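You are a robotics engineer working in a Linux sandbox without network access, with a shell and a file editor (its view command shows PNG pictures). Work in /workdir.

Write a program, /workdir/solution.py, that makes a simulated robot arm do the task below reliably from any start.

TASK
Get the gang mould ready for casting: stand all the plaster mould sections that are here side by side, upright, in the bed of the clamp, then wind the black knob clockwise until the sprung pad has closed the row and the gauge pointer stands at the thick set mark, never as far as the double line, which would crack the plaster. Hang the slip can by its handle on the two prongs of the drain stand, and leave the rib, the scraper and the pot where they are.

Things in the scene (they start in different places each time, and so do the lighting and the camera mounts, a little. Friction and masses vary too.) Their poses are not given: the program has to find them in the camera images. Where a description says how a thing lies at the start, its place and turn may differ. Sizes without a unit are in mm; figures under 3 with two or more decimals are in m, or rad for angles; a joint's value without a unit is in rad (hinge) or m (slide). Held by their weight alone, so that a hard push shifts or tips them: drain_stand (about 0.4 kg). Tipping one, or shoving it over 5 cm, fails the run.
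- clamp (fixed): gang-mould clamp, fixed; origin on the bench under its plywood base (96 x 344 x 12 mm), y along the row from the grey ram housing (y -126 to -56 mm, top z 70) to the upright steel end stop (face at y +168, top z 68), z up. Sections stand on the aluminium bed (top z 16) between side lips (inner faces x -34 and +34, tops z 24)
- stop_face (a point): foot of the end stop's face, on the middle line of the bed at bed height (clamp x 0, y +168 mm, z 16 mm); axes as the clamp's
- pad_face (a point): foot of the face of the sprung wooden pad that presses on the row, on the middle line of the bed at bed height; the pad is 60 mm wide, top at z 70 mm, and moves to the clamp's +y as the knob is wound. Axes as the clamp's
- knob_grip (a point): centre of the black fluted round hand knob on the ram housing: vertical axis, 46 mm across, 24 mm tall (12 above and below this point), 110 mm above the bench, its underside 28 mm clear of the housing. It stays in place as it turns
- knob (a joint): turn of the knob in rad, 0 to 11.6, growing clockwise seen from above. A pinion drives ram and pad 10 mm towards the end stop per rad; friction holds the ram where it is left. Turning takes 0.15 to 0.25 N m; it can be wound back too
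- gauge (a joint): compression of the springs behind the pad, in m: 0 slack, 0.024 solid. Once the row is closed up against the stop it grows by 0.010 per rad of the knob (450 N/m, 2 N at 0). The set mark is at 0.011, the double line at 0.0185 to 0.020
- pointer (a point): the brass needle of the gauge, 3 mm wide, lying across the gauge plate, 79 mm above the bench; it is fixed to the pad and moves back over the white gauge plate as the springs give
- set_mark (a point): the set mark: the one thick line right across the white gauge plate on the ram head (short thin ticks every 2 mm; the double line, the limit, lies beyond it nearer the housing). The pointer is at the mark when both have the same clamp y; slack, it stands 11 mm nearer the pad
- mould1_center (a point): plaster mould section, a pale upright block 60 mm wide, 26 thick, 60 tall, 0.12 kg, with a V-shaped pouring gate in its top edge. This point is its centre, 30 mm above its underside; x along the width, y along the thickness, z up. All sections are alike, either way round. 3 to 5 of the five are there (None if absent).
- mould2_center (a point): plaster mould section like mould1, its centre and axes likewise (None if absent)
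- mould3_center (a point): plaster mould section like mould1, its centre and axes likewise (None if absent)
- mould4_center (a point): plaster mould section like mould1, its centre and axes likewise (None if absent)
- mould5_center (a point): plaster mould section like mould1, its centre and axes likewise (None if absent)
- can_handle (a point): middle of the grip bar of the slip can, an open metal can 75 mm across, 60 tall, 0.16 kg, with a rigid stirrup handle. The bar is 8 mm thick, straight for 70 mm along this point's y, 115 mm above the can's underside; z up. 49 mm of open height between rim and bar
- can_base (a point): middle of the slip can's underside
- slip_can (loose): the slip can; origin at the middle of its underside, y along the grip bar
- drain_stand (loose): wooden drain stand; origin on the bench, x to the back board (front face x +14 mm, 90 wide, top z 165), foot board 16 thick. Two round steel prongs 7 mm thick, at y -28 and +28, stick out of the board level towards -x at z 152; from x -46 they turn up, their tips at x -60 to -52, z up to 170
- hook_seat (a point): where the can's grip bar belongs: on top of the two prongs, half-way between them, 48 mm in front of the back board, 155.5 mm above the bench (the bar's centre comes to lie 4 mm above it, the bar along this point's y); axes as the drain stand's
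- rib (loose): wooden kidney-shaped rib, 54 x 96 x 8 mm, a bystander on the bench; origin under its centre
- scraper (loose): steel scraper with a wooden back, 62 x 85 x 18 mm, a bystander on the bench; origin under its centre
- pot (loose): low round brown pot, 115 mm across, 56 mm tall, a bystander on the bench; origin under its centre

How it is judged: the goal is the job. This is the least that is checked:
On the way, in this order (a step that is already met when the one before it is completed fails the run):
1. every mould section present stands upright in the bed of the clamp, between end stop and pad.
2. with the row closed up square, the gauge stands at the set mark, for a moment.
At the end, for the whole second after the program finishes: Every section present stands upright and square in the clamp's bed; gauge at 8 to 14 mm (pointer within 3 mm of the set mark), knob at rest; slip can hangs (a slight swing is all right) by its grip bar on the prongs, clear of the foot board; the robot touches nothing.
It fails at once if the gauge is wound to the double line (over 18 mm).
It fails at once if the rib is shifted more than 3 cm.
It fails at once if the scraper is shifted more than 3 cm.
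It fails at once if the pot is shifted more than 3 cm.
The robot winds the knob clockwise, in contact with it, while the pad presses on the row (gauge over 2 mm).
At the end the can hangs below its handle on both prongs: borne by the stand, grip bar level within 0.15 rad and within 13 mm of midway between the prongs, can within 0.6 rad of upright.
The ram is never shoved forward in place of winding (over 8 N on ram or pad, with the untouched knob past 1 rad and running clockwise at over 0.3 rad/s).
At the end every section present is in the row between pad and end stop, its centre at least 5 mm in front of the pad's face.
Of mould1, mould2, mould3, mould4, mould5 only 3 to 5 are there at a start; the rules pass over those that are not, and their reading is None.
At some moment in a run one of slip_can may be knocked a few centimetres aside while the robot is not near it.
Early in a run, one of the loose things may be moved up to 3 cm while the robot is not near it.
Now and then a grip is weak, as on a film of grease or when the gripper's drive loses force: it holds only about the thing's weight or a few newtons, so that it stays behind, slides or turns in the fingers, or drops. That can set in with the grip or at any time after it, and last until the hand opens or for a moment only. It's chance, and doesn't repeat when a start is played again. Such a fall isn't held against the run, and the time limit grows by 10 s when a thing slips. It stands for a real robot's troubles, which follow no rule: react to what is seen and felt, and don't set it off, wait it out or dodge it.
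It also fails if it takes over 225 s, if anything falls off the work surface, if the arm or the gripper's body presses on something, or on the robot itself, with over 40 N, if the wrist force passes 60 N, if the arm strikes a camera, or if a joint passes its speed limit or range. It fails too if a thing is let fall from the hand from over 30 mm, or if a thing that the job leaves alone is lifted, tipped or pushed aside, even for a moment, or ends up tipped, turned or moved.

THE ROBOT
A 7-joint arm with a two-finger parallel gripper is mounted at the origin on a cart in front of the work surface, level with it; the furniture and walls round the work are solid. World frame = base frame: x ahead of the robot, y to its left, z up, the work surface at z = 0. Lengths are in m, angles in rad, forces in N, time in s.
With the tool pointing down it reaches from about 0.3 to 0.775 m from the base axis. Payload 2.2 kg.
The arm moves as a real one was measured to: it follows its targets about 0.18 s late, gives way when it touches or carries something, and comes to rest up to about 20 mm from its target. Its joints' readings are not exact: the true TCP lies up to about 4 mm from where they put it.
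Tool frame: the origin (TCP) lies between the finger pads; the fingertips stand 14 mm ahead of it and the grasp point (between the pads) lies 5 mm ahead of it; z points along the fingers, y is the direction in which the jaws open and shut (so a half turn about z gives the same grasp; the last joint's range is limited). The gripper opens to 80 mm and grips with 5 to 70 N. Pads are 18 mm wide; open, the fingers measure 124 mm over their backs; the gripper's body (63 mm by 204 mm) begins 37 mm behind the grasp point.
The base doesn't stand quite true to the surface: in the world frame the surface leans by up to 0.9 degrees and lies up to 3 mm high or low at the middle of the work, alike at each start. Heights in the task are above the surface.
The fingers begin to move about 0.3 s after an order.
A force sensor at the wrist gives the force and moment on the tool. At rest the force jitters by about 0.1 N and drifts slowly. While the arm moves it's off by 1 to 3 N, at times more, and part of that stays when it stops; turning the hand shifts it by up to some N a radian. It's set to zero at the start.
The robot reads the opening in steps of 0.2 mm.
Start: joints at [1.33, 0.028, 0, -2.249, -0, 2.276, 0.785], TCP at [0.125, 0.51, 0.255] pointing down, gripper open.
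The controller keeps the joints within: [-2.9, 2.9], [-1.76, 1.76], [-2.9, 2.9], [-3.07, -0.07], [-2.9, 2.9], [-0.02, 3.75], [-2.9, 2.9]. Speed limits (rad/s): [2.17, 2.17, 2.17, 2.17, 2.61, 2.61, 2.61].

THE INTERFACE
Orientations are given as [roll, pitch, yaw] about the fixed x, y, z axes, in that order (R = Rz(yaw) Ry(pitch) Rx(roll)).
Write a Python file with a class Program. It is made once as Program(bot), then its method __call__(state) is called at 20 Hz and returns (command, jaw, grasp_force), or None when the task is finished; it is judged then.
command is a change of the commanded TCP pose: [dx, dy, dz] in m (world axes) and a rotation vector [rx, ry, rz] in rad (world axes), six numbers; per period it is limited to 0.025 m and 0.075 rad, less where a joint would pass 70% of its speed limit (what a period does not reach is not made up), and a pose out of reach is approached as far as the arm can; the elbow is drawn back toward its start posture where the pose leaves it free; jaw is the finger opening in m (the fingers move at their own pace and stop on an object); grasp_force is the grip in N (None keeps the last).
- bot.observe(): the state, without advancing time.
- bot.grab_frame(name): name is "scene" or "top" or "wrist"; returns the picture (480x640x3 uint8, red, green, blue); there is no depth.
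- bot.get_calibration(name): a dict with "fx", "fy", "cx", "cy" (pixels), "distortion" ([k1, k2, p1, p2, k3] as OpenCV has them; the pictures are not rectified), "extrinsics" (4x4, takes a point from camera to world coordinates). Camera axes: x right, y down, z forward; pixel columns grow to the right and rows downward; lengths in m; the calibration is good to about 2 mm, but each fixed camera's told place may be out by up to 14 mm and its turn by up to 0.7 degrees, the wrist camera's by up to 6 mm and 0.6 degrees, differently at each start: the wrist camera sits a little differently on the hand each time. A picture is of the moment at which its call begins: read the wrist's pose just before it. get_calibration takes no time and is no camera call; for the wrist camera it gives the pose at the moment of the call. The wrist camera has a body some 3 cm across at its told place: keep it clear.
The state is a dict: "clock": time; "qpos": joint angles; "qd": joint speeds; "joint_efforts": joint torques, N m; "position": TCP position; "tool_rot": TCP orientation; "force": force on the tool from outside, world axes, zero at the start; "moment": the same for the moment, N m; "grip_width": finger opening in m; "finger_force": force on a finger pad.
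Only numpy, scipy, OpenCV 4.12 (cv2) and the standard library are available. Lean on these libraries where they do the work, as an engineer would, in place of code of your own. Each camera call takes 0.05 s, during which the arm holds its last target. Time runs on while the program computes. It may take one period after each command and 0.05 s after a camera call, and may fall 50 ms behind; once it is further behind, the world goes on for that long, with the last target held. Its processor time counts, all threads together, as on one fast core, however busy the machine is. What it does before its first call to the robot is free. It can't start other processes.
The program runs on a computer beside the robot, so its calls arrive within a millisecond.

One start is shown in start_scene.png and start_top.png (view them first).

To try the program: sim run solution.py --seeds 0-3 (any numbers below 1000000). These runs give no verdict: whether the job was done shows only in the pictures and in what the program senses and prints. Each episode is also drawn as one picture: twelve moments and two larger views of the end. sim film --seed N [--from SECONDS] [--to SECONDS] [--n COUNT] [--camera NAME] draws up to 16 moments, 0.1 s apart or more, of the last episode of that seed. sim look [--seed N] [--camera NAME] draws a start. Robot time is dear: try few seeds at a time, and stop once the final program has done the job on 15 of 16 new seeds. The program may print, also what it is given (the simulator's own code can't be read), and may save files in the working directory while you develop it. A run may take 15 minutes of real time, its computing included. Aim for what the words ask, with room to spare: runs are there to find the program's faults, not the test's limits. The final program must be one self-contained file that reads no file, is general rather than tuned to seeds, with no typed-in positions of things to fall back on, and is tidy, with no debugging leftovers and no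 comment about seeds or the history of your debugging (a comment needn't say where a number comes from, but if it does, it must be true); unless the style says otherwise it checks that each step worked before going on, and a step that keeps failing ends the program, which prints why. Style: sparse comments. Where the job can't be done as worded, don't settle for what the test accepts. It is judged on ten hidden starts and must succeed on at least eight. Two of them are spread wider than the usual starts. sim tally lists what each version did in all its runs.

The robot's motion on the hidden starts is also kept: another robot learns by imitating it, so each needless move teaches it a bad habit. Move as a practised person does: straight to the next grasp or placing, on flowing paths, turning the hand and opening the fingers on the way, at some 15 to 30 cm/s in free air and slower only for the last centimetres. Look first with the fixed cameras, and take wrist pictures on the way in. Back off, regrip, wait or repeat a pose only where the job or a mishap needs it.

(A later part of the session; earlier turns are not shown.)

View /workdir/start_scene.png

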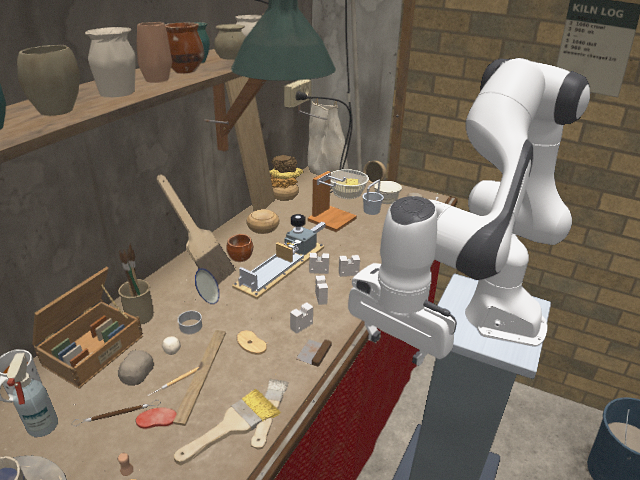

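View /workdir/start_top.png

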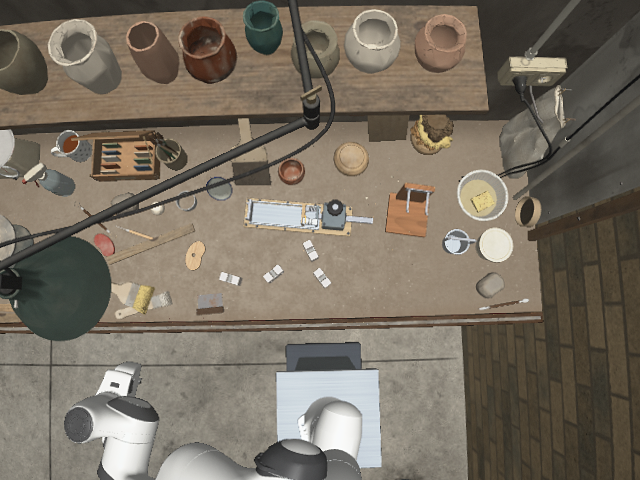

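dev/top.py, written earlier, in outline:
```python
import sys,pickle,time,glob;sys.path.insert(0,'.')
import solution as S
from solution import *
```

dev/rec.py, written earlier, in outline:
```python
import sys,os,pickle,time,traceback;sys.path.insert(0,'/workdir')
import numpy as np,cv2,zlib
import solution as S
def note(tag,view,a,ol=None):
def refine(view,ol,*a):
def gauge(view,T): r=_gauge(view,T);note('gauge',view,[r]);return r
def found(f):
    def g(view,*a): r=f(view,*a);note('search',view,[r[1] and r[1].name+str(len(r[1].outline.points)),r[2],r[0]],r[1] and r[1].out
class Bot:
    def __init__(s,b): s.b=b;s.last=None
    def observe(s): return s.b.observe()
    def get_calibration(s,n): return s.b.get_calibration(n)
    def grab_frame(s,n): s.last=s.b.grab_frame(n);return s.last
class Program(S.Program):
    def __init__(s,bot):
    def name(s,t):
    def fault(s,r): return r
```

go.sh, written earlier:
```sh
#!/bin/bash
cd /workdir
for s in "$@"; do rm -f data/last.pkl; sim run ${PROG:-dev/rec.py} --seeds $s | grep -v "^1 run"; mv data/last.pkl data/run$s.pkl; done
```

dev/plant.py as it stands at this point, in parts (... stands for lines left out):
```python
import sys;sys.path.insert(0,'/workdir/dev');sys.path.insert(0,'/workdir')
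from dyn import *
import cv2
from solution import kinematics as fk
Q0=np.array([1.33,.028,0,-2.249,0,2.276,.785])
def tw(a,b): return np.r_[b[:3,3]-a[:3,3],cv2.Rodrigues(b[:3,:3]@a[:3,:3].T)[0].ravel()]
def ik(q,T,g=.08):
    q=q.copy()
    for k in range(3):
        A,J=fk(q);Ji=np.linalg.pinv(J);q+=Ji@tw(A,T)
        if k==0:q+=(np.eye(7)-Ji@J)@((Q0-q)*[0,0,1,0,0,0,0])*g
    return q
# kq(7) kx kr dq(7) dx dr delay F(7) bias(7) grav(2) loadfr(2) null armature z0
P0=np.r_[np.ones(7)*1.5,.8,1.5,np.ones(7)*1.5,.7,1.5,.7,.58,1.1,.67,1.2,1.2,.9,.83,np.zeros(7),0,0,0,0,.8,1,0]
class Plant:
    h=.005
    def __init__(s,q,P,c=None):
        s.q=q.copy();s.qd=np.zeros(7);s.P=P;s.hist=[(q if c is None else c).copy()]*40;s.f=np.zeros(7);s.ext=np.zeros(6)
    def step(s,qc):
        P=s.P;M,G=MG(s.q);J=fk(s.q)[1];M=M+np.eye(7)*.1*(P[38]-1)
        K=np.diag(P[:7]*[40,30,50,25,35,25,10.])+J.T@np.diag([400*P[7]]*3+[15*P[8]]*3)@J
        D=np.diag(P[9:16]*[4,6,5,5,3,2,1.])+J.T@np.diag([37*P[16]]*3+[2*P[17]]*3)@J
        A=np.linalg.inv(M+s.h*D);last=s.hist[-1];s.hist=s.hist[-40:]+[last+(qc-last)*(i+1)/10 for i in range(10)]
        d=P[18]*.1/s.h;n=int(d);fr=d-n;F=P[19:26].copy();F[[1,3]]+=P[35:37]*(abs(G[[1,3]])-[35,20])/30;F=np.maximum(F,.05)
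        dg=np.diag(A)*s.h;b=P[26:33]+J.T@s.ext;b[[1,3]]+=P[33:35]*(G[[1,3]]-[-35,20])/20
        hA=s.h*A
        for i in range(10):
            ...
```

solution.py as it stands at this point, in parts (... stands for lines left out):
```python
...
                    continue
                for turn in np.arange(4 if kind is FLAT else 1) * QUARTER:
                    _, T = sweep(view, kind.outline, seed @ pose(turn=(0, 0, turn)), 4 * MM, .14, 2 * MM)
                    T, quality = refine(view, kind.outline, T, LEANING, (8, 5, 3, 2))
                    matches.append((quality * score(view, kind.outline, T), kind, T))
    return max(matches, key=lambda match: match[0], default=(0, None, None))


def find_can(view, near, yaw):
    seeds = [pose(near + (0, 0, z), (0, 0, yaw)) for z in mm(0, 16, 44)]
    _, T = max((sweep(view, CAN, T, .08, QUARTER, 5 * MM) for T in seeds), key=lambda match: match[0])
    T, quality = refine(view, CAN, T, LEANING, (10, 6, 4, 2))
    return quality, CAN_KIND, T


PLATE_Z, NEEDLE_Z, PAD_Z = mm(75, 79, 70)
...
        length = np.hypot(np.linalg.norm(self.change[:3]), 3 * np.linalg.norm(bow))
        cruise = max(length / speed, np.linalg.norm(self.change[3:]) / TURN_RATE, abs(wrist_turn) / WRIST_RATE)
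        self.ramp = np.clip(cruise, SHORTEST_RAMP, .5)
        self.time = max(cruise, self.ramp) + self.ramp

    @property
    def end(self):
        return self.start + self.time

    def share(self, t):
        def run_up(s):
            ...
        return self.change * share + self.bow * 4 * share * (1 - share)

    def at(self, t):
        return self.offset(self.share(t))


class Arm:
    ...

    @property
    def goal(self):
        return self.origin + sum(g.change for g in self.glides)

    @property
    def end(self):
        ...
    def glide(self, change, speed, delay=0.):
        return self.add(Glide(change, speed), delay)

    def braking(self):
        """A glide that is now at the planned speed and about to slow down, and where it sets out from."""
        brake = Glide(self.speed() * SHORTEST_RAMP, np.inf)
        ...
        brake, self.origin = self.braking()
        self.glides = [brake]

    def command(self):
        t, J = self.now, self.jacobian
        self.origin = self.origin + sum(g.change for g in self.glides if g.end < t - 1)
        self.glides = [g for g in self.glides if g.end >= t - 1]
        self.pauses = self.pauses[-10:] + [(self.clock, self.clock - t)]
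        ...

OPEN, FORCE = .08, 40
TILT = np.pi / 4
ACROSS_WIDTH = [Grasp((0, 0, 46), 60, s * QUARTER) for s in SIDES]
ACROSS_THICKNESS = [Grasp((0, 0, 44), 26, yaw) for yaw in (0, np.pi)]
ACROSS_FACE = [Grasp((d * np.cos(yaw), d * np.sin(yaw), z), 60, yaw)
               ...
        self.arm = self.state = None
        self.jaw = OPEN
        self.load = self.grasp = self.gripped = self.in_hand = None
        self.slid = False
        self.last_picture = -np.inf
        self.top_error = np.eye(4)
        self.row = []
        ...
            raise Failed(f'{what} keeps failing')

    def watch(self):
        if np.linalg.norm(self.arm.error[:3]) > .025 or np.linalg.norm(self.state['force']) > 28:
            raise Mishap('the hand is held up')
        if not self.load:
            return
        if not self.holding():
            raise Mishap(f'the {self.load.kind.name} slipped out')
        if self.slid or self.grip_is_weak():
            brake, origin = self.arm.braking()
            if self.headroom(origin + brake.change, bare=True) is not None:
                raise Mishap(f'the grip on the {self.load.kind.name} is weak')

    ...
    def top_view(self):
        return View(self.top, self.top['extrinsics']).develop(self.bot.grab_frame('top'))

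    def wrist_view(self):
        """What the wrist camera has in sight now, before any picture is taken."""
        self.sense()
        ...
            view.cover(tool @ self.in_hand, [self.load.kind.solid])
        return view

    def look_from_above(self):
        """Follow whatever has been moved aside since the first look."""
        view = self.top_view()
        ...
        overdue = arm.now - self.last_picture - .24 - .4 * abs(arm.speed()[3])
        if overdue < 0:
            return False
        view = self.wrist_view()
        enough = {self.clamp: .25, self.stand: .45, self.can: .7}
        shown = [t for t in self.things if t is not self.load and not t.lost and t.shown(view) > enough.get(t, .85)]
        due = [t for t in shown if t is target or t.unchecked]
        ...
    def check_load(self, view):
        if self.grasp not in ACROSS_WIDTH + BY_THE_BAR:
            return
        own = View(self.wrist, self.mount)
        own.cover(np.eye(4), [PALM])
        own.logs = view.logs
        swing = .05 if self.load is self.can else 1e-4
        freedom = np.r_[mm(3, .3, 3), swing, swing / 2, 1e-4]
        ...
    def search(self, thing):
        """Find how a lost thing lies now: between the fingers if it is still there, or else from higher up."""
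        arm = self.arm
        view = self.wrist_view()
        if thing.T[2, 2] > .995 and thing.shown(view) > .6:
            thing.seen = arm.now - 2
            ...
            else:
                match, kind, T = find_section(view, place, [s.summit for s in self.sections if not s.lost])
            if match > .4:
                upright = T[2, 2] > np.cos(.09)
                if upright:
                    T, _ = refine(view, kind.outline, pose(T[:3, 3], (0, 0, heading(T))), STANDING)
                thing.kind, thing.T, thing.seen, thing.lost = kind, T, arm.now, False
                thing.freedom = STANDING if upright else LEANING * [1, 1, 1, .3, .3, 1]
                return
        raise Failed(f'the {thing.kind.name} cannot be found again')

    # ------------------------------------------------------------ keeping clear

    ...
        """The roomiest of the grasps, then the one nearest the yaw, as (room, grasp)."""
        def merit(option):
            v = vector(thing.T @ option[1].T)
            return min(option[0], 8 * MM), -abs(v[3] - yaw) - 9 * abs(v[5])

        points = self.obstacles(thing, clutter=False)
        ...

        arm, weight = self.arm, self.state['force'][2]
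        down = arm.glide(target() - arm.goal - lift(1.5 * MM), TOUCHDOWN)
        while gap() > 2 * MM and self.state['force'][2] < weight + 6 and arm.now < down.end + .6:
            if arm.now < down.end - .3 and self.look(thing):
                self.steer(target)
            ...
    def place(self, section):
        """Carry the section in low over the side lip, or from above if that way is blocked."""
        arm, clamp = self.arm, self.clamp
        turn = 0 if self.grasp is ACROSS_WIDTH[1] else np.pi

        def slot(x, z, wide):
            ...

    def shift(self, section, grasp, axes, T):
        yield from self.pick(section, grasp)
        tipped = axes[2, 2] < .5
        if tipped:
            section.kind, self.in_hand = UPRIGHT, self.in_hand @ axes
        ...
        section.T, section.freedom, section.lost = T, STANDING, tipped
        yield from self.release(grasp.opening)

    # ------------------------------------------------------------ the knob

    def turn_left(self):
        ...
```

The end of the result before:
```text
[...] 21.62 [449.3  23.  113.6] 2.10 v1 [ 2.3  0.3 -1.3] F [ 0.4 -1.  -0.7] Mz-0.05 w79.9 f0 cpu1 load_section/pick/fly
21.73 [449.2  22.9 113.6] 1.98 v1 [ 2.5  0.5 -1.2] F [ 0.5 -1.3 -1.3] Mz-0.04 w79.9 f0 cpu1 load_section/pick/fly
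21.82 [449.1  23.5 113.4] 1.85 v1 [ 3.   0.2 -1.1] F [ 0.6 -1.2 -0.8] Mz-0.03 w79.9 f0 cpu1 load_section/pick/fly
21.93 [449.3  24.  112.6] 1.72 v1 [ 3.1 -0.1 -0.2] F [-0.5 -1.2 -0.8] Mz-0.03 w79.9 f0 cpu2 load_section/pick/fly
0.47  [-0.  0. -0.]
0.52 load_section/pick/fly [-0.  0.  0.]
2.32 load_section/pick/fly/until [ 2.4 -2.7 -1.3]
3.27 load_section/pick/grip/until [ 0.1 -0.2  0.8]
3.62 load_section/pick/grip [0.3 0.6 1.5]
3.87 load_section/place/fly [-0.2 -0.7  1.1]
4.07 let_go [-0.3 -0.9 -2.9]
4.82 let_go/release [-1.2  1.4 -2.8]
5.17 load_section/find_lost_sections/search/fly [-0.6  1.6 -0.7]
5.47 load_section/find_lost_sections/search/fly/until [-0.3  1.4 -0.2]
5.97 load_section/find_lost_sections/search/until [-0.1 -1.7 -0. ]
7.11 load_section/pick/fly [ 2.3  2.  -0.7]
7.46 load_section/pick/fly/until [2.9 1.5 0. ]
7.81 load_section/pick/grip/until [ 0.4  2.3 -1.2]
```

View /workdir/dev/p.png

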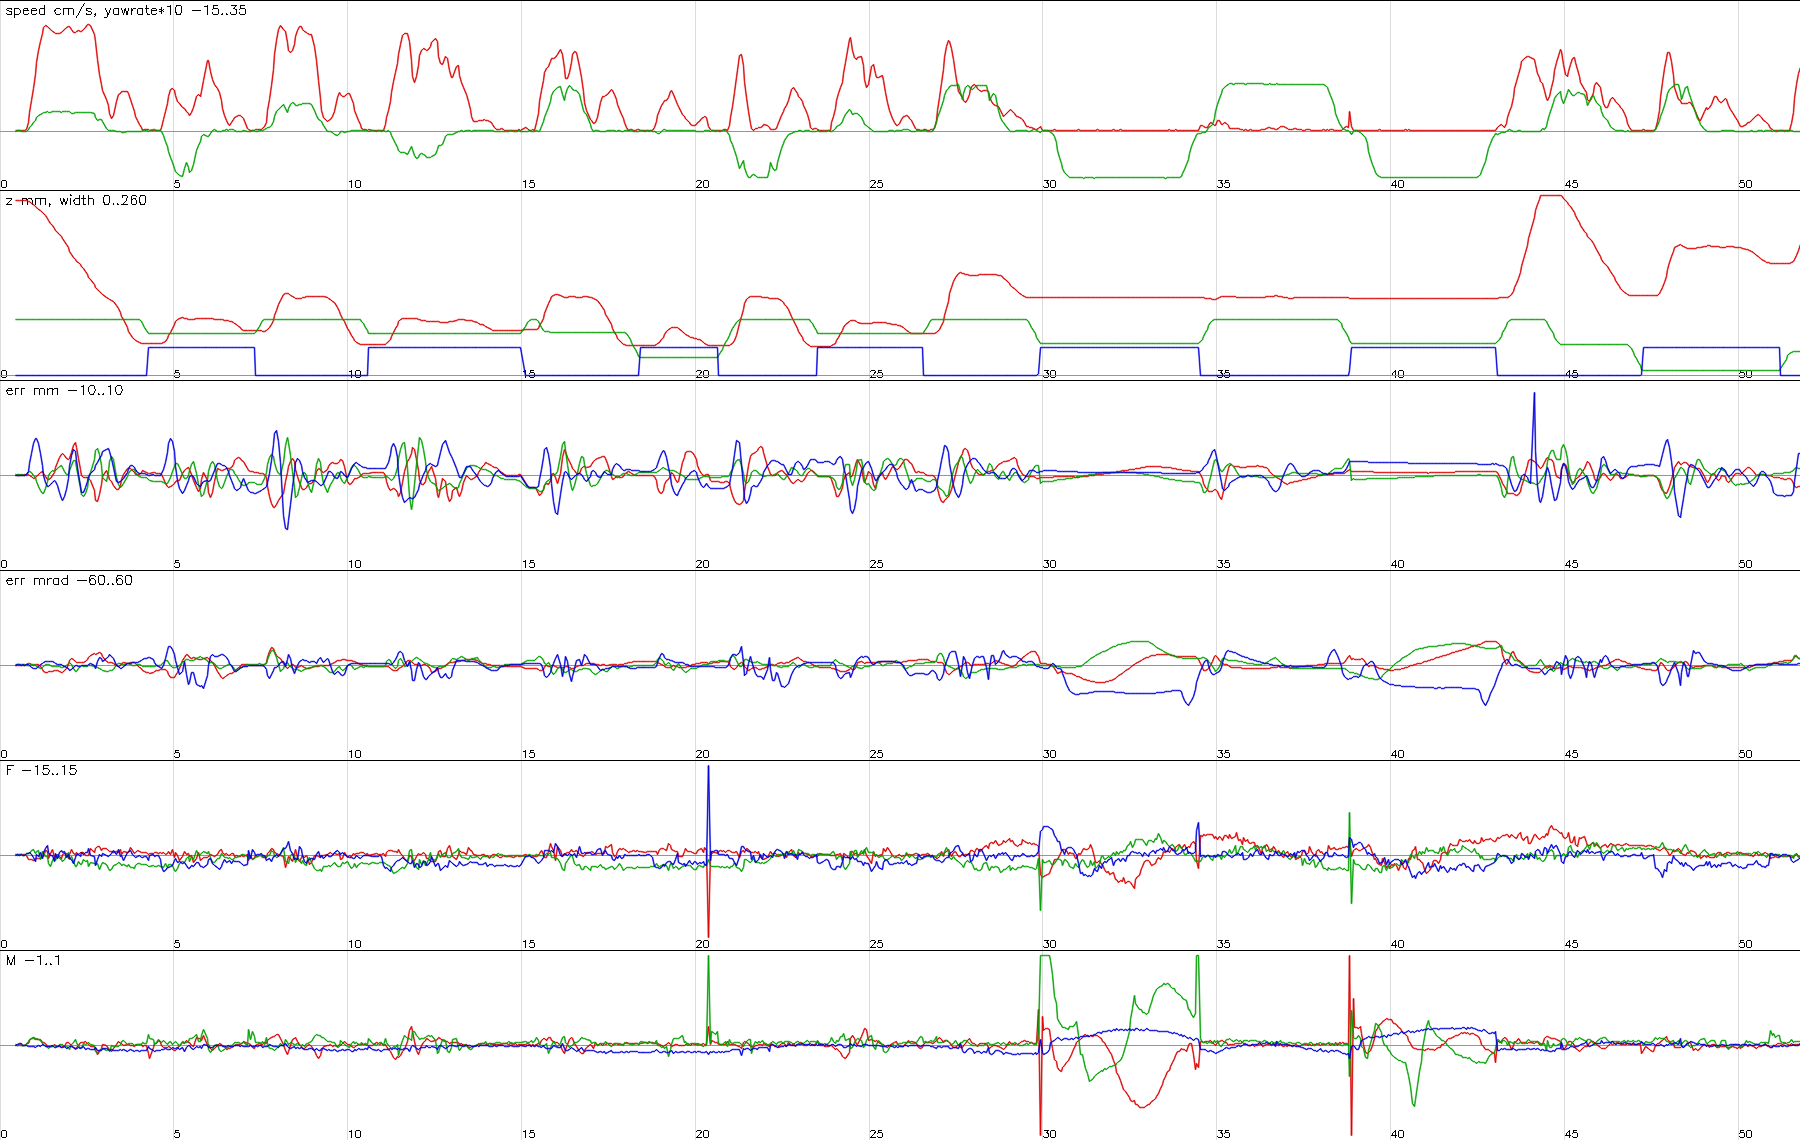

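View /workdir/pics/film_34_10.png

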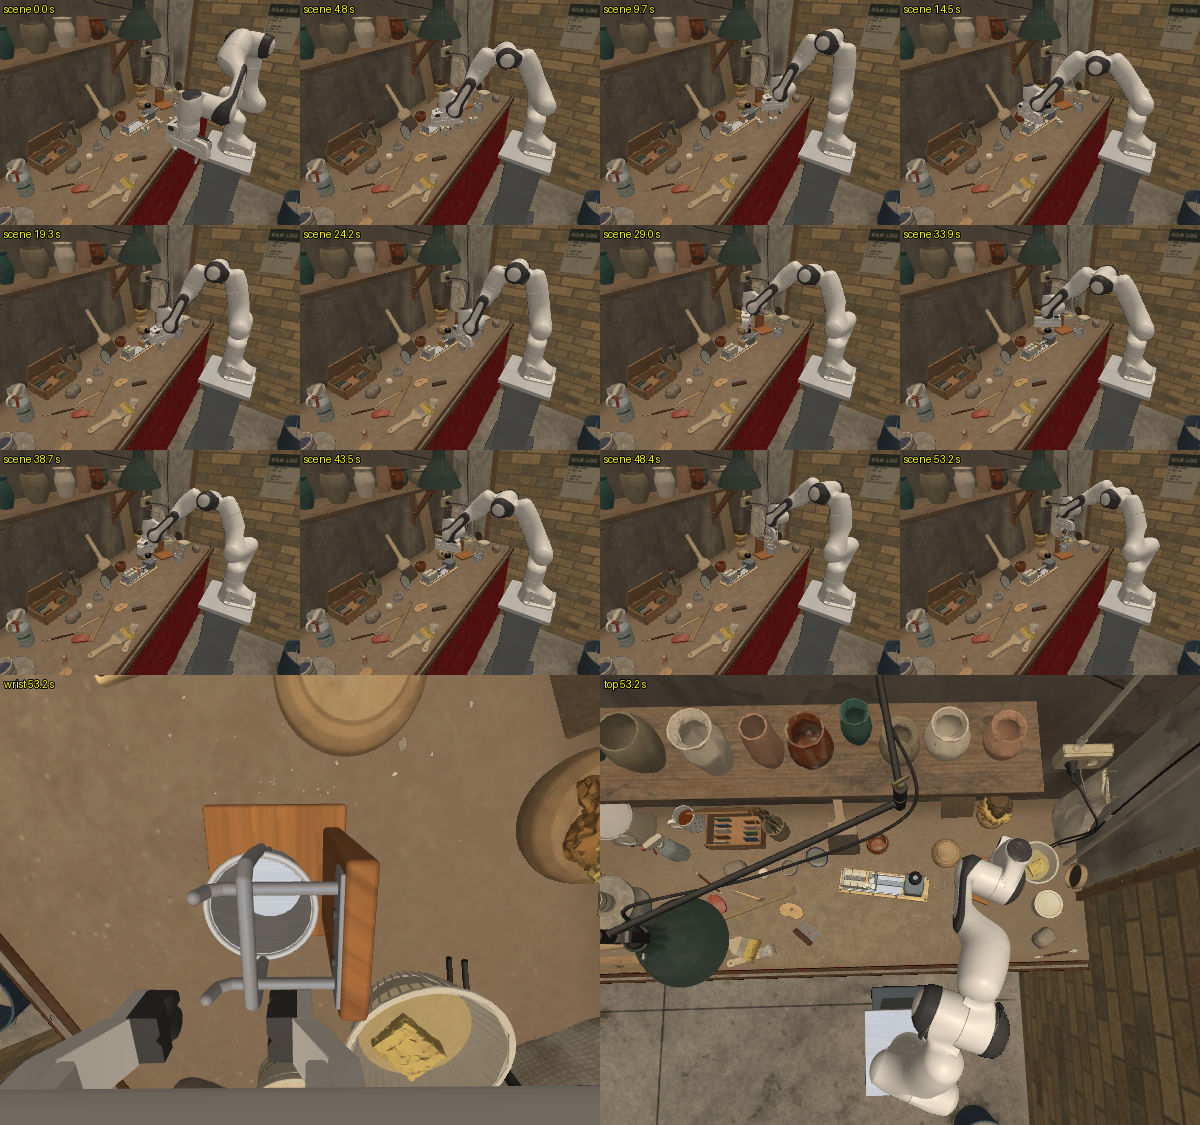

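```bash
cd /workdir && python3 dev/show.py 3 log 3.7 5.3 1;python3 dev/show.py 3 notes 2 8.5; python3 dev/show.py 3 pics 3 8; cat > dev/room.py <<'E'
import sys,pickle;sys.path.insert(0,'.');sys.path.insert(0,'dev')
from top import *
import glob
for k in range(24):
    d=pickle.load(open(f'data/start{k}.pkl','rb'));c,im=d['top'];v=View(c,c['extrinsics']).develop(im)
    cl,st,can,secs=survey(v);p=Program(None);p.clamp,p.stand,p.can=Thing(CLAMP_KIND,cl),Thing(STAND_KIND,st),Thing(CAN_KIND,can)
    p.sections=[Thing(UPRIGHT,T) for T in secs];p.things=[p.clamp,p.stand,p.can]+p.sections;p.clutter=np.zeros((0,3));out=[]
    allt=p.things
    for s in p.sections:
        p.things=[p.clamp,p.stand,p.can,s]
        r=[p.best_grasp(s,[Grasp((0,0,z),60,q*QUARTER) for q in SIDES],1.5)[0]*1000 for z in (46,52,57)]
        if min(r)<8: out.append((np.round(p.in_clamp(s)[:2,3]*1000),round(heading(p.in_clamp(s)),1),r))
    p.things=[p.clamp,p.stand,p.can];r,g=p.best_grasp(p.can,BY_THE_BAR,-1.4)
    print(k,out,'can',r*1000,vector(can@g.T)[3:])
E
python3 dev/room.py
```

View /workdir/dev/m.png

```text
3.72 [449.  218.2  45. ] 1.57 v1 [0.2 0.1 1.5] F [-0.5 -0.1 -0.5] Mz0.00 w69.2 f0 cpu3 load_section/pick/grip
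3.77 [449.3 218.5  45.1] 1.57 v1 [ 0.  -0.3  1.3] F [-0.2  0.2 -0.3] Mz-0.00 w64.2 f0 cpu1 load_section/pick/grip
3.82 [449.5 218.7  45.3] 1.57 v1 [-0.2 -0.6  1.2] F [-0.4  0.1 -1.2] Mz-0.01 w59.7 f40 cpu3 load_section/pick/grip
3.87 [449.6 218.9  45.3] 1.57 v0 [-0.2 -0.7  1.1] F [-0.8  0.2 -1.6] Mz0.01 w59.7 f40 cpu13 load_section/place/fly
3.97 [449.5 219.   45.3] 1.57 v0 [-0.1 -0.9  1.2] F [-0.4  0.2 -0.8] Mz-0.00 w59.7 f40 cpu11 load_section/place/fly
4.02 [449.6 219.1  45.4] 1.57 v0 [-0.3 -0.9  1.1] F [-0.3  0.1 -0.3] Mz0.00 w59.9 f13 cpu1 load_section/place/fly
4.07 [449.7 219.   45.4] 1.57 v0 [-0.3 -0.9 -2.9] F [-0.6 -0.1 -0.3] Mz-0.01 w59.9 f6 cpu2 let_go
4.12 [449.7 219.   45.4] 1.58 v0 [-0.3 -0.9 -2.2] F [-0.6 -0.  -0.2] Mz0.01 w59.9 f5 cpu1 let_go
4.17 [449.7 219.   45.4] 1.58 v0 [-0.3 -0.9 -1.1] F [-0.3 -0.2 -0.9] Mz-0.01 w59.9 f5 cpu1 let_go
4.22 [449.9 219.2  45.8] 1.58 v2 [-0.5 -1.1  0.2] F [-0.1  0.  -1.1] Mz0.01 w59.9 f5 cpu1 let_go
4.27 [450.3 219.6  46.9] 1.58 v3 [-0.9 -1.5  1.3] F [ 0.  -0.  -1.2] Mz0.01 w59.9 f5 cpu1 let_go
4.32 [450.5 220.1  48.5] 1.58 v4 [-1.2 -2.   2.2] F [-0.3 -0.  -1.1] Mz0.01 w59.9 f5 cpu1 let_go
4.37 [450.5 220.5  50.4] 1.58 v4 [-1.1 -2.3  2.5] F [-0.2 -0.5 -0.7] Mz-0.00 w59.9 f5 cpu1 let_go
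4.42 [450.3 220.7  52.2] 1.58 v3 [-0.9 -2.6  2.1] F [-0.4  0.1 -0.4] Mz0.01 w59.9 f5 cpu1 let_go
4.47 [450.3 220.9  53.5] 1.58 v1 [-0.9 -2.7  1.3] F [-0.7  0.2  0.4] Mz0.01 w59.9 f5 cpu0 let_go
4.52 [450.4 220.6  53.5] 1.58 v1 [-1.  -2.5  0.7] F [-1.1  0.5 -0.1] Mz0.02 w59.9 f5 cpu1 let_go
4.57 [450.4 220.   53.2] 1.58 v2 [-1.  -1.9 -0.2] F [-0.5  0.5  0.3] Mz0.01 w59.9 f5 cpu1 let_go
4.62 [450.5 219.3  52.7] 1.58 v2 [-1.1 -1.2 -1.4] F [-0.4  0.4  0.1] Mz0.01 w59.9 f5 cpu2 let_go
4.67 [450.5 218.6  52.1] 1.58 v2 [-1.1 -0.4 -2.3] F [-0.   0.6  0.2] Mz0.01 w59.9 f5 cpu1 let_go
4.72 [450.5 217.8  51.4] 1.57 v2 [-1.1  0.4 -2.9] F [-0.1  0.6  0.1] Mz0.01 w59.9 f5 cpu1 let_go
4.77 [450.5 217.1  50.7] 1.57 v2 [-1.1  1.  -3. ] F [-0.3  0.3  0.1] Mz0.00 w59.9 f5 cpu2 let_go
4.82 [450.6 216.7  50. ] 1.57 v2 [-1.2  1.4 -2.8] F [-0.1  0.5  0.2] Mz-0.00 w59.9 f5 cpu1 let_go/release
4.87 [450.5 216.5  49.2] 1.57 v2 [-1.2  1.6 -2.1] F [0.1 0.5 0.2] Mz-0.00 w59.9 f5 cpu1 let_go/release
4.92 [450.3 216.6  48.5] 1.58 v2 [-1.   1.6 -1.4] F [-0.1  0.2 -0.1] Mz0.01 w59.9 f5 cpu1 let_go/release
4.97 [450.  216.7  48.1] 1.58 v1 [-0.6  1.4 -1. ] F [-0.3  0.1 -0.3] Mz-0.00 w59.9 f5 cpu2 let_go/release
5.02 [449.9 216.8  48. ] 1.58 v0 [-0.5  1.3 -0.9] F [-0.1  0.2  0. ] Mz-0.00 w59.9 f5 cpu1 let_go/release
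5.07 [449.9 216.7  47.9] 1.58 v0 [-0.6  1.4 -0.8] F [ 0.1  0.1 -0.1] Mz0.01 w59.9 f5 cpu2 let_go/release
5.12 [450.  216.6  47.9] 1.58 v0 [-0.6  1.6 -0.8] F [ 0.   0.1 -0. ] Mz0.01 w59.9 f5 cpu1 let_go/release
5.17 [450.  216.5  47.8] 1.58 v1 [-0.6  1.6 -0.7] F [-0.2  0.1 -0.6] Mz-0.01 w62.2 f0 cpu10 load_section/find_lost_sections/search/fly
5.22 [449.9 216.5  47.7] 1.58 v0 [-0.5  1.7 -0.6] F [-0.5 -0.  -0.6] Mz-0.01 w66.1 f0 cpu3 load_section/find_lost_sections/search/fly
5.27 [449.9 216.5  47.6] 1.58 v0 [-0.5  1.7 -0.5] F [-0.1  0.2 -0.7] Mz-0.00 w70.8 f0 cpu2 load_section/find_lost_sections/search/fly
2.67 locate s1 [448.5 219.1  -2.1] [-0.4  0.1  5.7] 0.65 tcp [421.6 243.1 123.2] 
2.67 locate clamp [602.2  81.1  -3.9] [-0.3 -0.2 32.7] 0.72 tcp [421.6 243.1 123.2] 
2.67 gauge None
3.02 locate s1 [449.4 218.1  -3.7] [-0.5  0.   5.9] 0.72 tcp [444.4 223.   93. ] 
3.92 held s1 [-0.2 -0.2 51. ] [3141.6    0.  1570.8] 0.78 tcp [449.5 219.   45.3] 
6.37 search section60 [454.4 219.4  -1.9] [ 20.3 -91.4  23.9] 0.82 tcp [447.8 185.8 146.8] 
7.16 locate s1 [454.7 219.   -2.5] [ 16.9 -96.3  22.1] 0.93 tcp [448.2 184.7 146.8] 
7.16 locate s0 [417.4 102.2  -1.6] [   0.2   -0.1 2326.5] 0.98 tcp [448.2 184.7 146.8] 
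7.51 locate s1 [454.8 218.8  -2.5] [ 11.2 -99.4  25.7] 0.93 tcp [447.5 186.3 142.9] 
7.51 locate clamp [602.2  80.5  -2.3] [-1.7 -1.5 34.1] 0.58 tcp [447.5 186.3 142.9] 
7.51 gauge None
8.46 held s1 [-1.8  0.1 43.8] [-3141.6    -0.   1570.8] 0.3 tcp [452.6 219.   38.6] 
0 [(array([-106.,  -90.]), np.float64(2.3), [-1000, np.float64(12.0), np.float64(12.0)])] can 12.0 [-1.6 -0.   0. ]
1 [] can 12.0 [-1.3 -0.  -0. ]
2 [] can 12.0 [-1.2 -0.  -0. ]
3 [] can 12.0 [-1.8 -0.   0.3]
4 [] can 12.0 [-0.6 -0.   0. ]
5 [] can 12.0 [-2.7 -0.   0. ]
6 [] can 12.0 [-1.7 -0.   0. ]
7 [] can 12.0 [-1.9 -0.   0. ]
8 [] can 12.0 [-1. -0. -0.]
9 [] can 12.0 [-1.2 -0.   0. ]
10 [(array([-125.,  -49.]), np.float64(2.8), [-1000, -1000, np.float64(12.0)])] can 12.0 [0. 0. 0.]
11 [(array([-185., -356.]), np.float64(1.6), [-1000, -1000, -1000])] can 12.0 [-2.5 -0.  -0. ]
12 [] can 12.0 [ 0.4 -0.   0. ]
13 [] can 12.0 [ 0.5 -0.  -0. ]
14 [] can 12.0 [-2.4  0.   0. ]
15 [] can 12.0 [-1.3 -0.  -0. ]
16 [] can 12.0 [-1.5 -0.   0. ]
17 [] can 8.0 [-0.9  0.  -0. ]
18 [] can 12.0 [-0.6 -0.   0. ]
19 [(array([-100., -102.]), np.float64(1.2), [np.float64(1.0), np.float64(1.0), np.float64(12.0)])] can 12.0 [-0.9 -0.  -0. ]
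20 [(array([-155., -255.]), np.float64(0.2), [-1000, -1000, -1000]), (array([-117.,  -34.]), np.float64(2.1), [np.float64(1.0), np.float64(12.0), np.float64(12.0)])] can 12.0 [-2.2 -0.  -0. ]
21 [] can 12.0 [ 0.3 -0.   0. ]
22 [] can 12.0 [-1.7 -0.   0. ]
23 [(array([-115., -122.]), np.float64(0.5), [np.float64(1.0), np.float64(1.0), np.float64(4.0)])] can 12.0 [ 0.4 -0.  -0. ]
```

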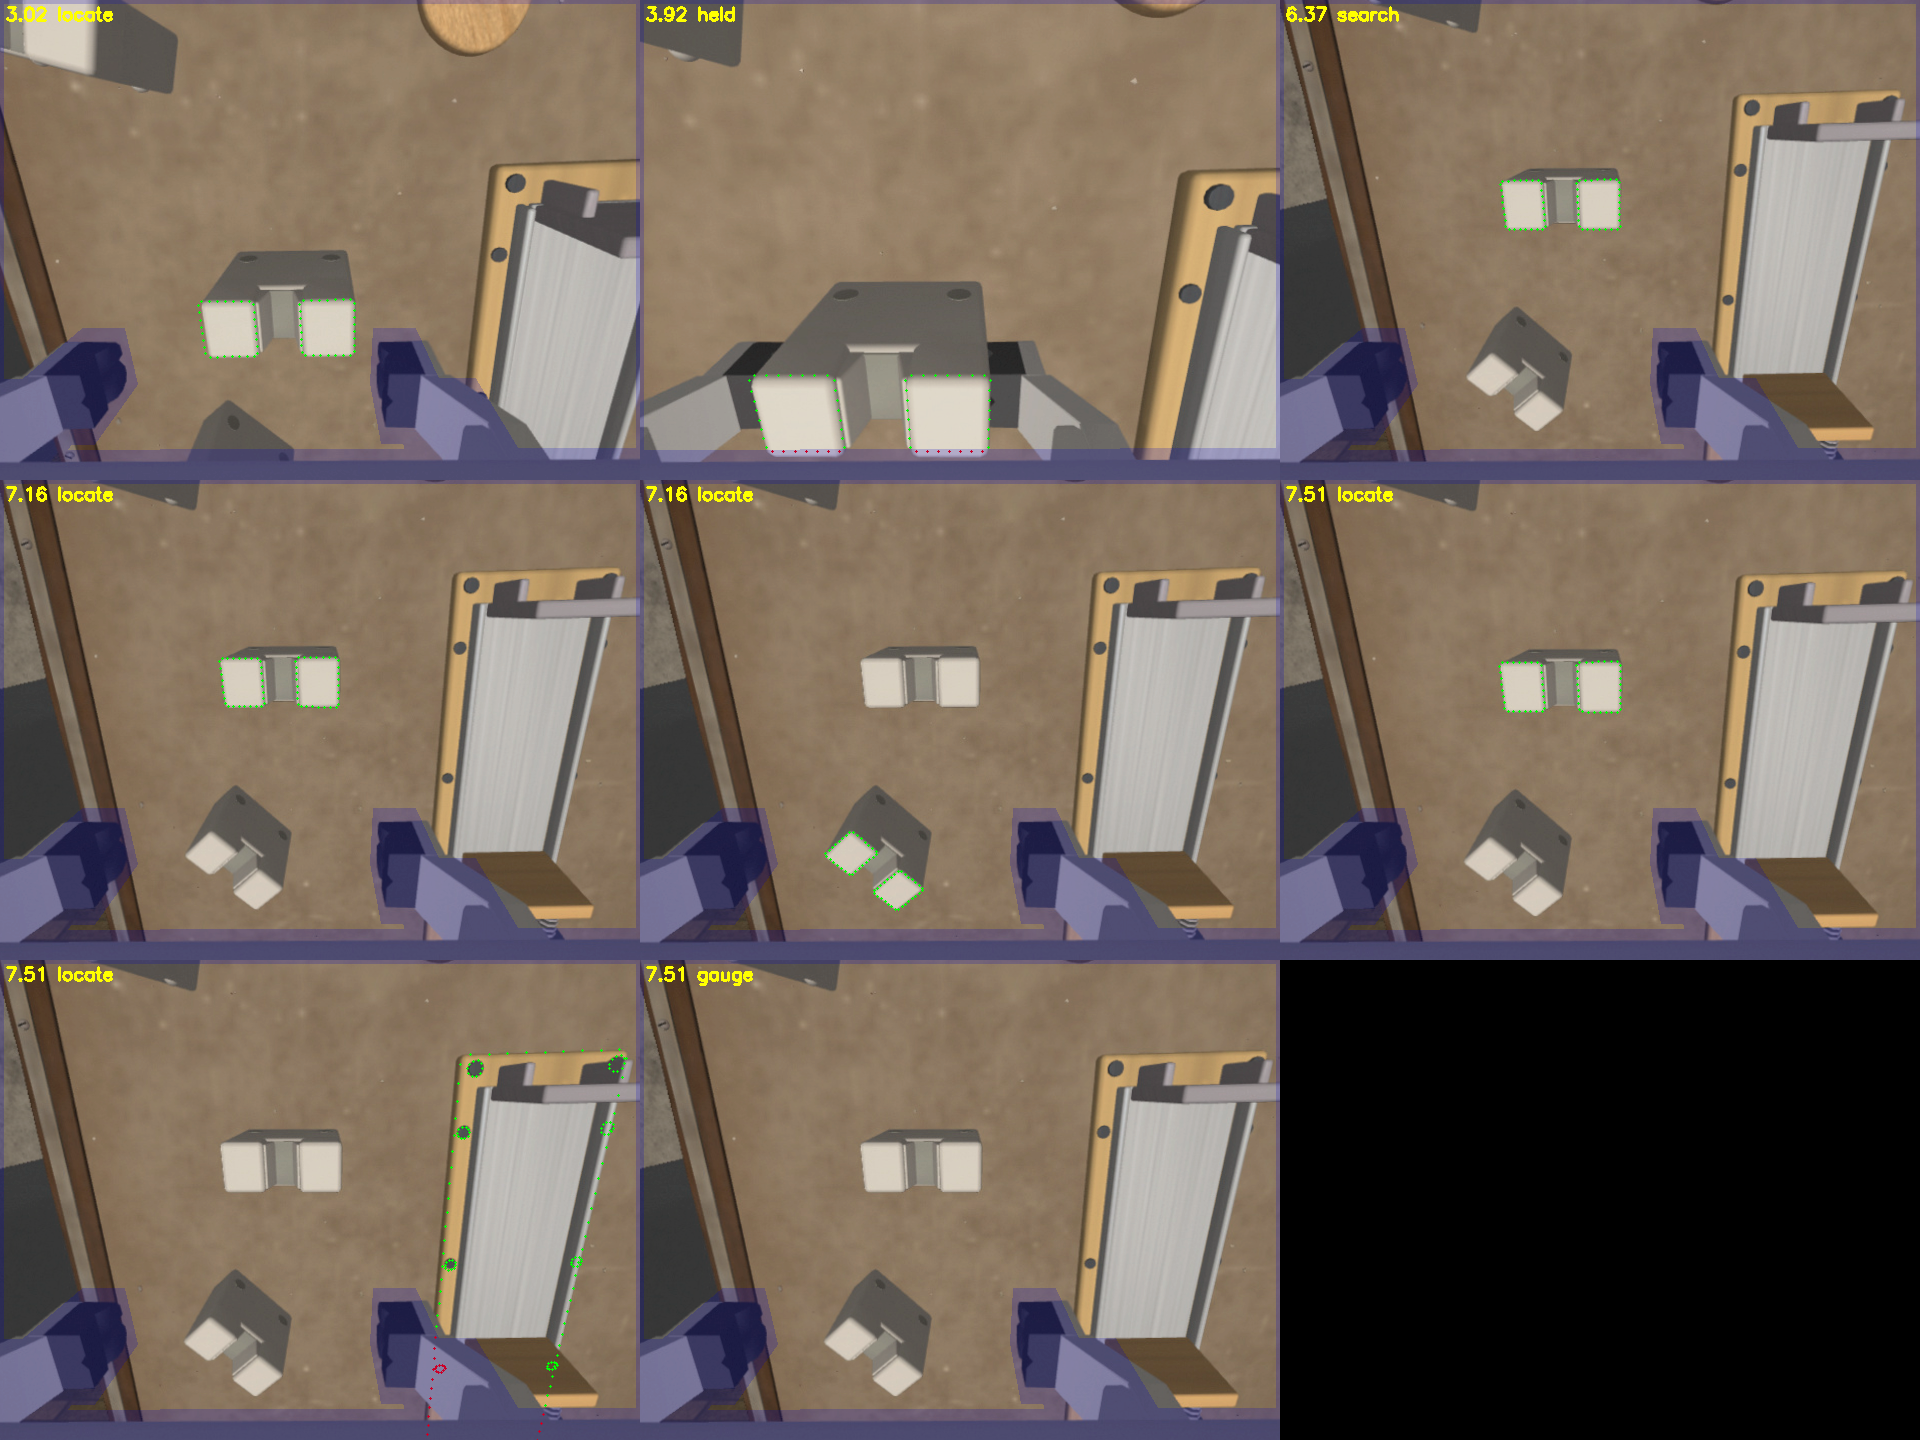

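```bash
cd /workdir && cat > dev/ed.py <<'E'
s=open('solution.py').read()
def rep(a,b,n=1):
    global s
    assert s.count(a)==n,(a,s.count(a))
    s=s.replace(a,b)
def between(a,b,new):
    global s
    i=s.index(a);j=s.index(b,i) if b else len(s);s=s[:i]+new+s[j:]
def save(): open('solution.py','w').write(s)
E
python3 - <<'E'
exec(open('dev/ed.py').read())
rep('''        self.time = max(cruise, self.ramp) + self.ramp
''','''        self.time = max(cruise, self.ramp) + self.ramp
        self.since, self.stop = -np.inf, np.inf
''')
rep("return self.start + self.time\n","return min(self.start + self.time, self.stop)\n")
rep("        return self.offset(self.share(t))\n","        return self.offset(self.share(min(max(t, self.since), self.stop)))\n")
rep("        return self.origin + sum(g.change for g in self.glides)\n","        return self.planned(np.inf)\n")
rep("sum(g.change for g in self.glides if g.end < t - 1)","sum(g.at(t) for g in self.glides if g.end < t - 1)")
between("    def braking(self):","    def command",'''    def stopping_point(self):
        return self.planned(self.now) + self.speed() * SHORTEST_RAMP / 2

    def halt(self):
        """Cut all glides short and brake, with the second half of a glide that is now at the planned speed."""
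        brake = Glide(self.speed() * SHORTEST_RAMP, np.inf)
        for glide in self.glides:
            glide.stop = min(glide.stop, self.now)
        self.add(brake, -brake.ramp).since = self.now
        self.origin = self.origin - brake.at(self.now)

''')
rep('''            brake, origin = self.arm.braking()
            if self.headroom(origin + brake.change, bare=True) is not None:''','''            if self.headroom(self.arm.stopping_point(), bare=True) is not None:''')
rep('''        if np.linalg.norm(self.arm.error[:3]) > .025 or np.linalg.norm(self.state['force']) > 28:
''','''        self.pressing = (self.pressing + 1) * (np.linalg.norm(self.state['force']) > 22)
        if np.linalg.norm(self.arm.error[:3]) > .025 or self.pressing > 1:
''')
rep("        self.slid = False\n        self.last","        self.slid, self.pressing = False, 0\n        self.last")
rep("ACROSS_WIDTH = [Grasp((0, 0, 46), 60, s * QUARTER) for s in SIDES]","ACROSS_WIDTH = [Grasp((0, 0, z), 60, s * QUARTER) for z in (49, 57) for s in SIDES]")
rep("turn = 0 if self.grasp is ACROSS_WIDTH[1] else np.pi","turn = QUARTER - heading(self.grasp.T)")
rep("-abs(v[3] - yaw) - 9 * abs(v[5])","-abs(v[3] - yaw) - 9 * abs(v[5]) - 9 * v[2]")
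rep("and arm.now < down.end + .6:","and arm.now < down.end + .25:")
rep('''                    T, quality = refine(view, kind.outline, T, LEANING, (8, 5, 3, 2))
                    matches.append((quality * score(view, kind.outline, T), kind, T))
''','''                    for freedom, belief in ((STANDING, 1), (LEANING, .8)):
                        fit, quality = refine(view, kind.outline, T, freedom, (8, 5, 3, 2))
                        matches.append((belief * quality * score(view, kind.outline, fit), kind, fit))
''')
rep('''    T, quality = refine(view, CAN, T, LEANING, (10, 6, 4, 2))
    return quality, CAN_KIND, T
''','''    fits = [(refine(view, CAN, T, freedom, (10, 6, 4, 2)), belief) for freedom, belief in ((STANDING, 1), (LEANING, .9))]
    return max(((belief * quality, CAN_KIND, fit) for (fit, quality), belief in fits), key=lambda match: match[0])
''')
between("    def wrist_view(self):","    def look_from_above",'''    def view_past_palm(self, tool):
        view = View(self.wrist, tool @ self.mount)
        view.cover(tool, [PALM])
        return view

    def wrist_view(self):
        """What the wrist camera has in sight now, before any picture is taken."""
        self.sense()
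        tool, view = self.arm.pose, self.view_past_palm(self.arm.pose)
        view.cover(tool, fingers(self.state['grip_width'] - 4 * MM))
        if self.load in self.sections:
            view.cover(tool @ self.in_hand, [self.load.kind.solid])
        return view

''')
rep('''        own = View(self.wrist, self.mount)
        own.cover(np.eye(4), [PALM])
''','''        own = self.view_past_palm(np.eye(4))
''')
rep('''        view = self.wrist_view()
        if thing.T[2, 2] > .995 and thing.shown(view) > .6:''','''        view = self.view_past_palm(arm.pose)
        if thing.kind is not ON_SIDE and thing.T[2, 2] > .995 and thing.shown(view) > .6:''')
between("                upright = T[2, 2] > np.cos(.09)","                return\n        raise Failed(f'the {thing.kind.name} cannot be found",'''                if kind is ON_SIDE and T[:3, 1] @ thing.T[:3, 1] < 0:
                    T = T @ pose(turn=(0, 0, np.pi))  # Its gate is hidden, so keep tipping it the same way.
                thing.kind, thing.T, thing.seen, thing.lost = kind, T, arm.now, False
                thing.freedom = STANDING if T[2, 2] > .999 else LEANING * [1, 1, 1, .3, .3, 1]
''')
between("        tipped = axes[2, 2] < .5","    # ------------------------------------------------------------ the knob",'''        self.in_hand = self.in_hand @ axes
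        if section.kind is FLAT and axes[2, 2] < .5:
            section.kind = UPRIGHT
        yield from self.fly(lambda: self.carrying(T) + lift(.012), None, overlap=lambda: .2)
        yield from self.set_down(lambda: self.carrying(T), None)
        yield from self.until(self.arm.end)
        section.T, section.freedom, section.lost = T, STANDING, section.kind is ON_SIDE
        yield from self.release(grasp.opening)

''')
save()
open('dev/drop.py','w').write('''import sys;sys.path.insert(0,'/workdir/dev');sys.path.insert(0,'/workdir')
import rec,numpy as np,solution as S,json
class Program(rec.Program):
    """plan: list of [grip number, trigger kind, value]; emulates a greasy grip by briefly opening the jaws"""
    def __init__(s,bot):
        super().__init__(bot);s.plan={p[0]:p[1:] for p in json.load(open('/workdir/dev/plan.json'))};s.n=0;s.had=None;s.open_until=None;s.spoof=0
        ob=s.bot.observe
        def observe():
            st=dict(ob())
            if st['clock']<s.spoof and s.load and st['grip_width']>s.grasp.width-.004: st['finger_force']=40.;st['grip_width']=s.grasp.width
            return st
        s.bot.observe=observe
    def fault(s,r):
        t=s.arm.clock
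        if s.load and not s.had: s.n+=1;s.t0=t;s.fired=False
        s.had=s.load
        if s.load and s.n in s.plan and not s.fired:
            kind,val=s.plan[s.n];T=S.hand(s.arm.planned(s.arm.now+.1))@s.in_hand
            if kind=='t': go=t-s.t0>val
            elif kind=='x': go=abs((S.inverse(s.clamp.T)@T)[0,3])*1000<val and (S.inverse(s.clamp.T)@T)[1,3]>0 and (S.inverse(s.clamp.T)@T)[1,3]<.17
            elif kind=='s': go=(S.inverse(s.stand.T)@T)[0,3]*1000>val and abs((S.inverse(s.stand.T)@T)[1,3])<.02 and T[2,3]>.05
            if go: s.fired=True;s.open_until=t+.22;s.spoof=t+1;print(f'{t:.1f} inject {kind} {val}')
        if s.open_until and t<s.open_until: return r[0],.08,r[2]
        return r
''')
E
echo '[[1,"t",0.7],[4,"x",45],[7,"t",0.9]]' > dev/plan.json; PROG=dev/drop.py dev/go.sh 1
```

```text
seed 1: ran (29.09 s, 2.54 s of it while the program computed)
  peaks (forces smoothed over 0.04 s; joint_speed as a share of its limit): {'wrist_N': 5.07, 'joint_speed': 0.61}
  printed:
    4.6 inject t 0.7
    5.4 s: the section slipped out
    24.3 inject x 45
    25.1 s: the section slipped out
    Stopped: a section lies where it cannot be gripped
seed 1 drawn, picture: /workdir/pics/film_36_1.png
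```

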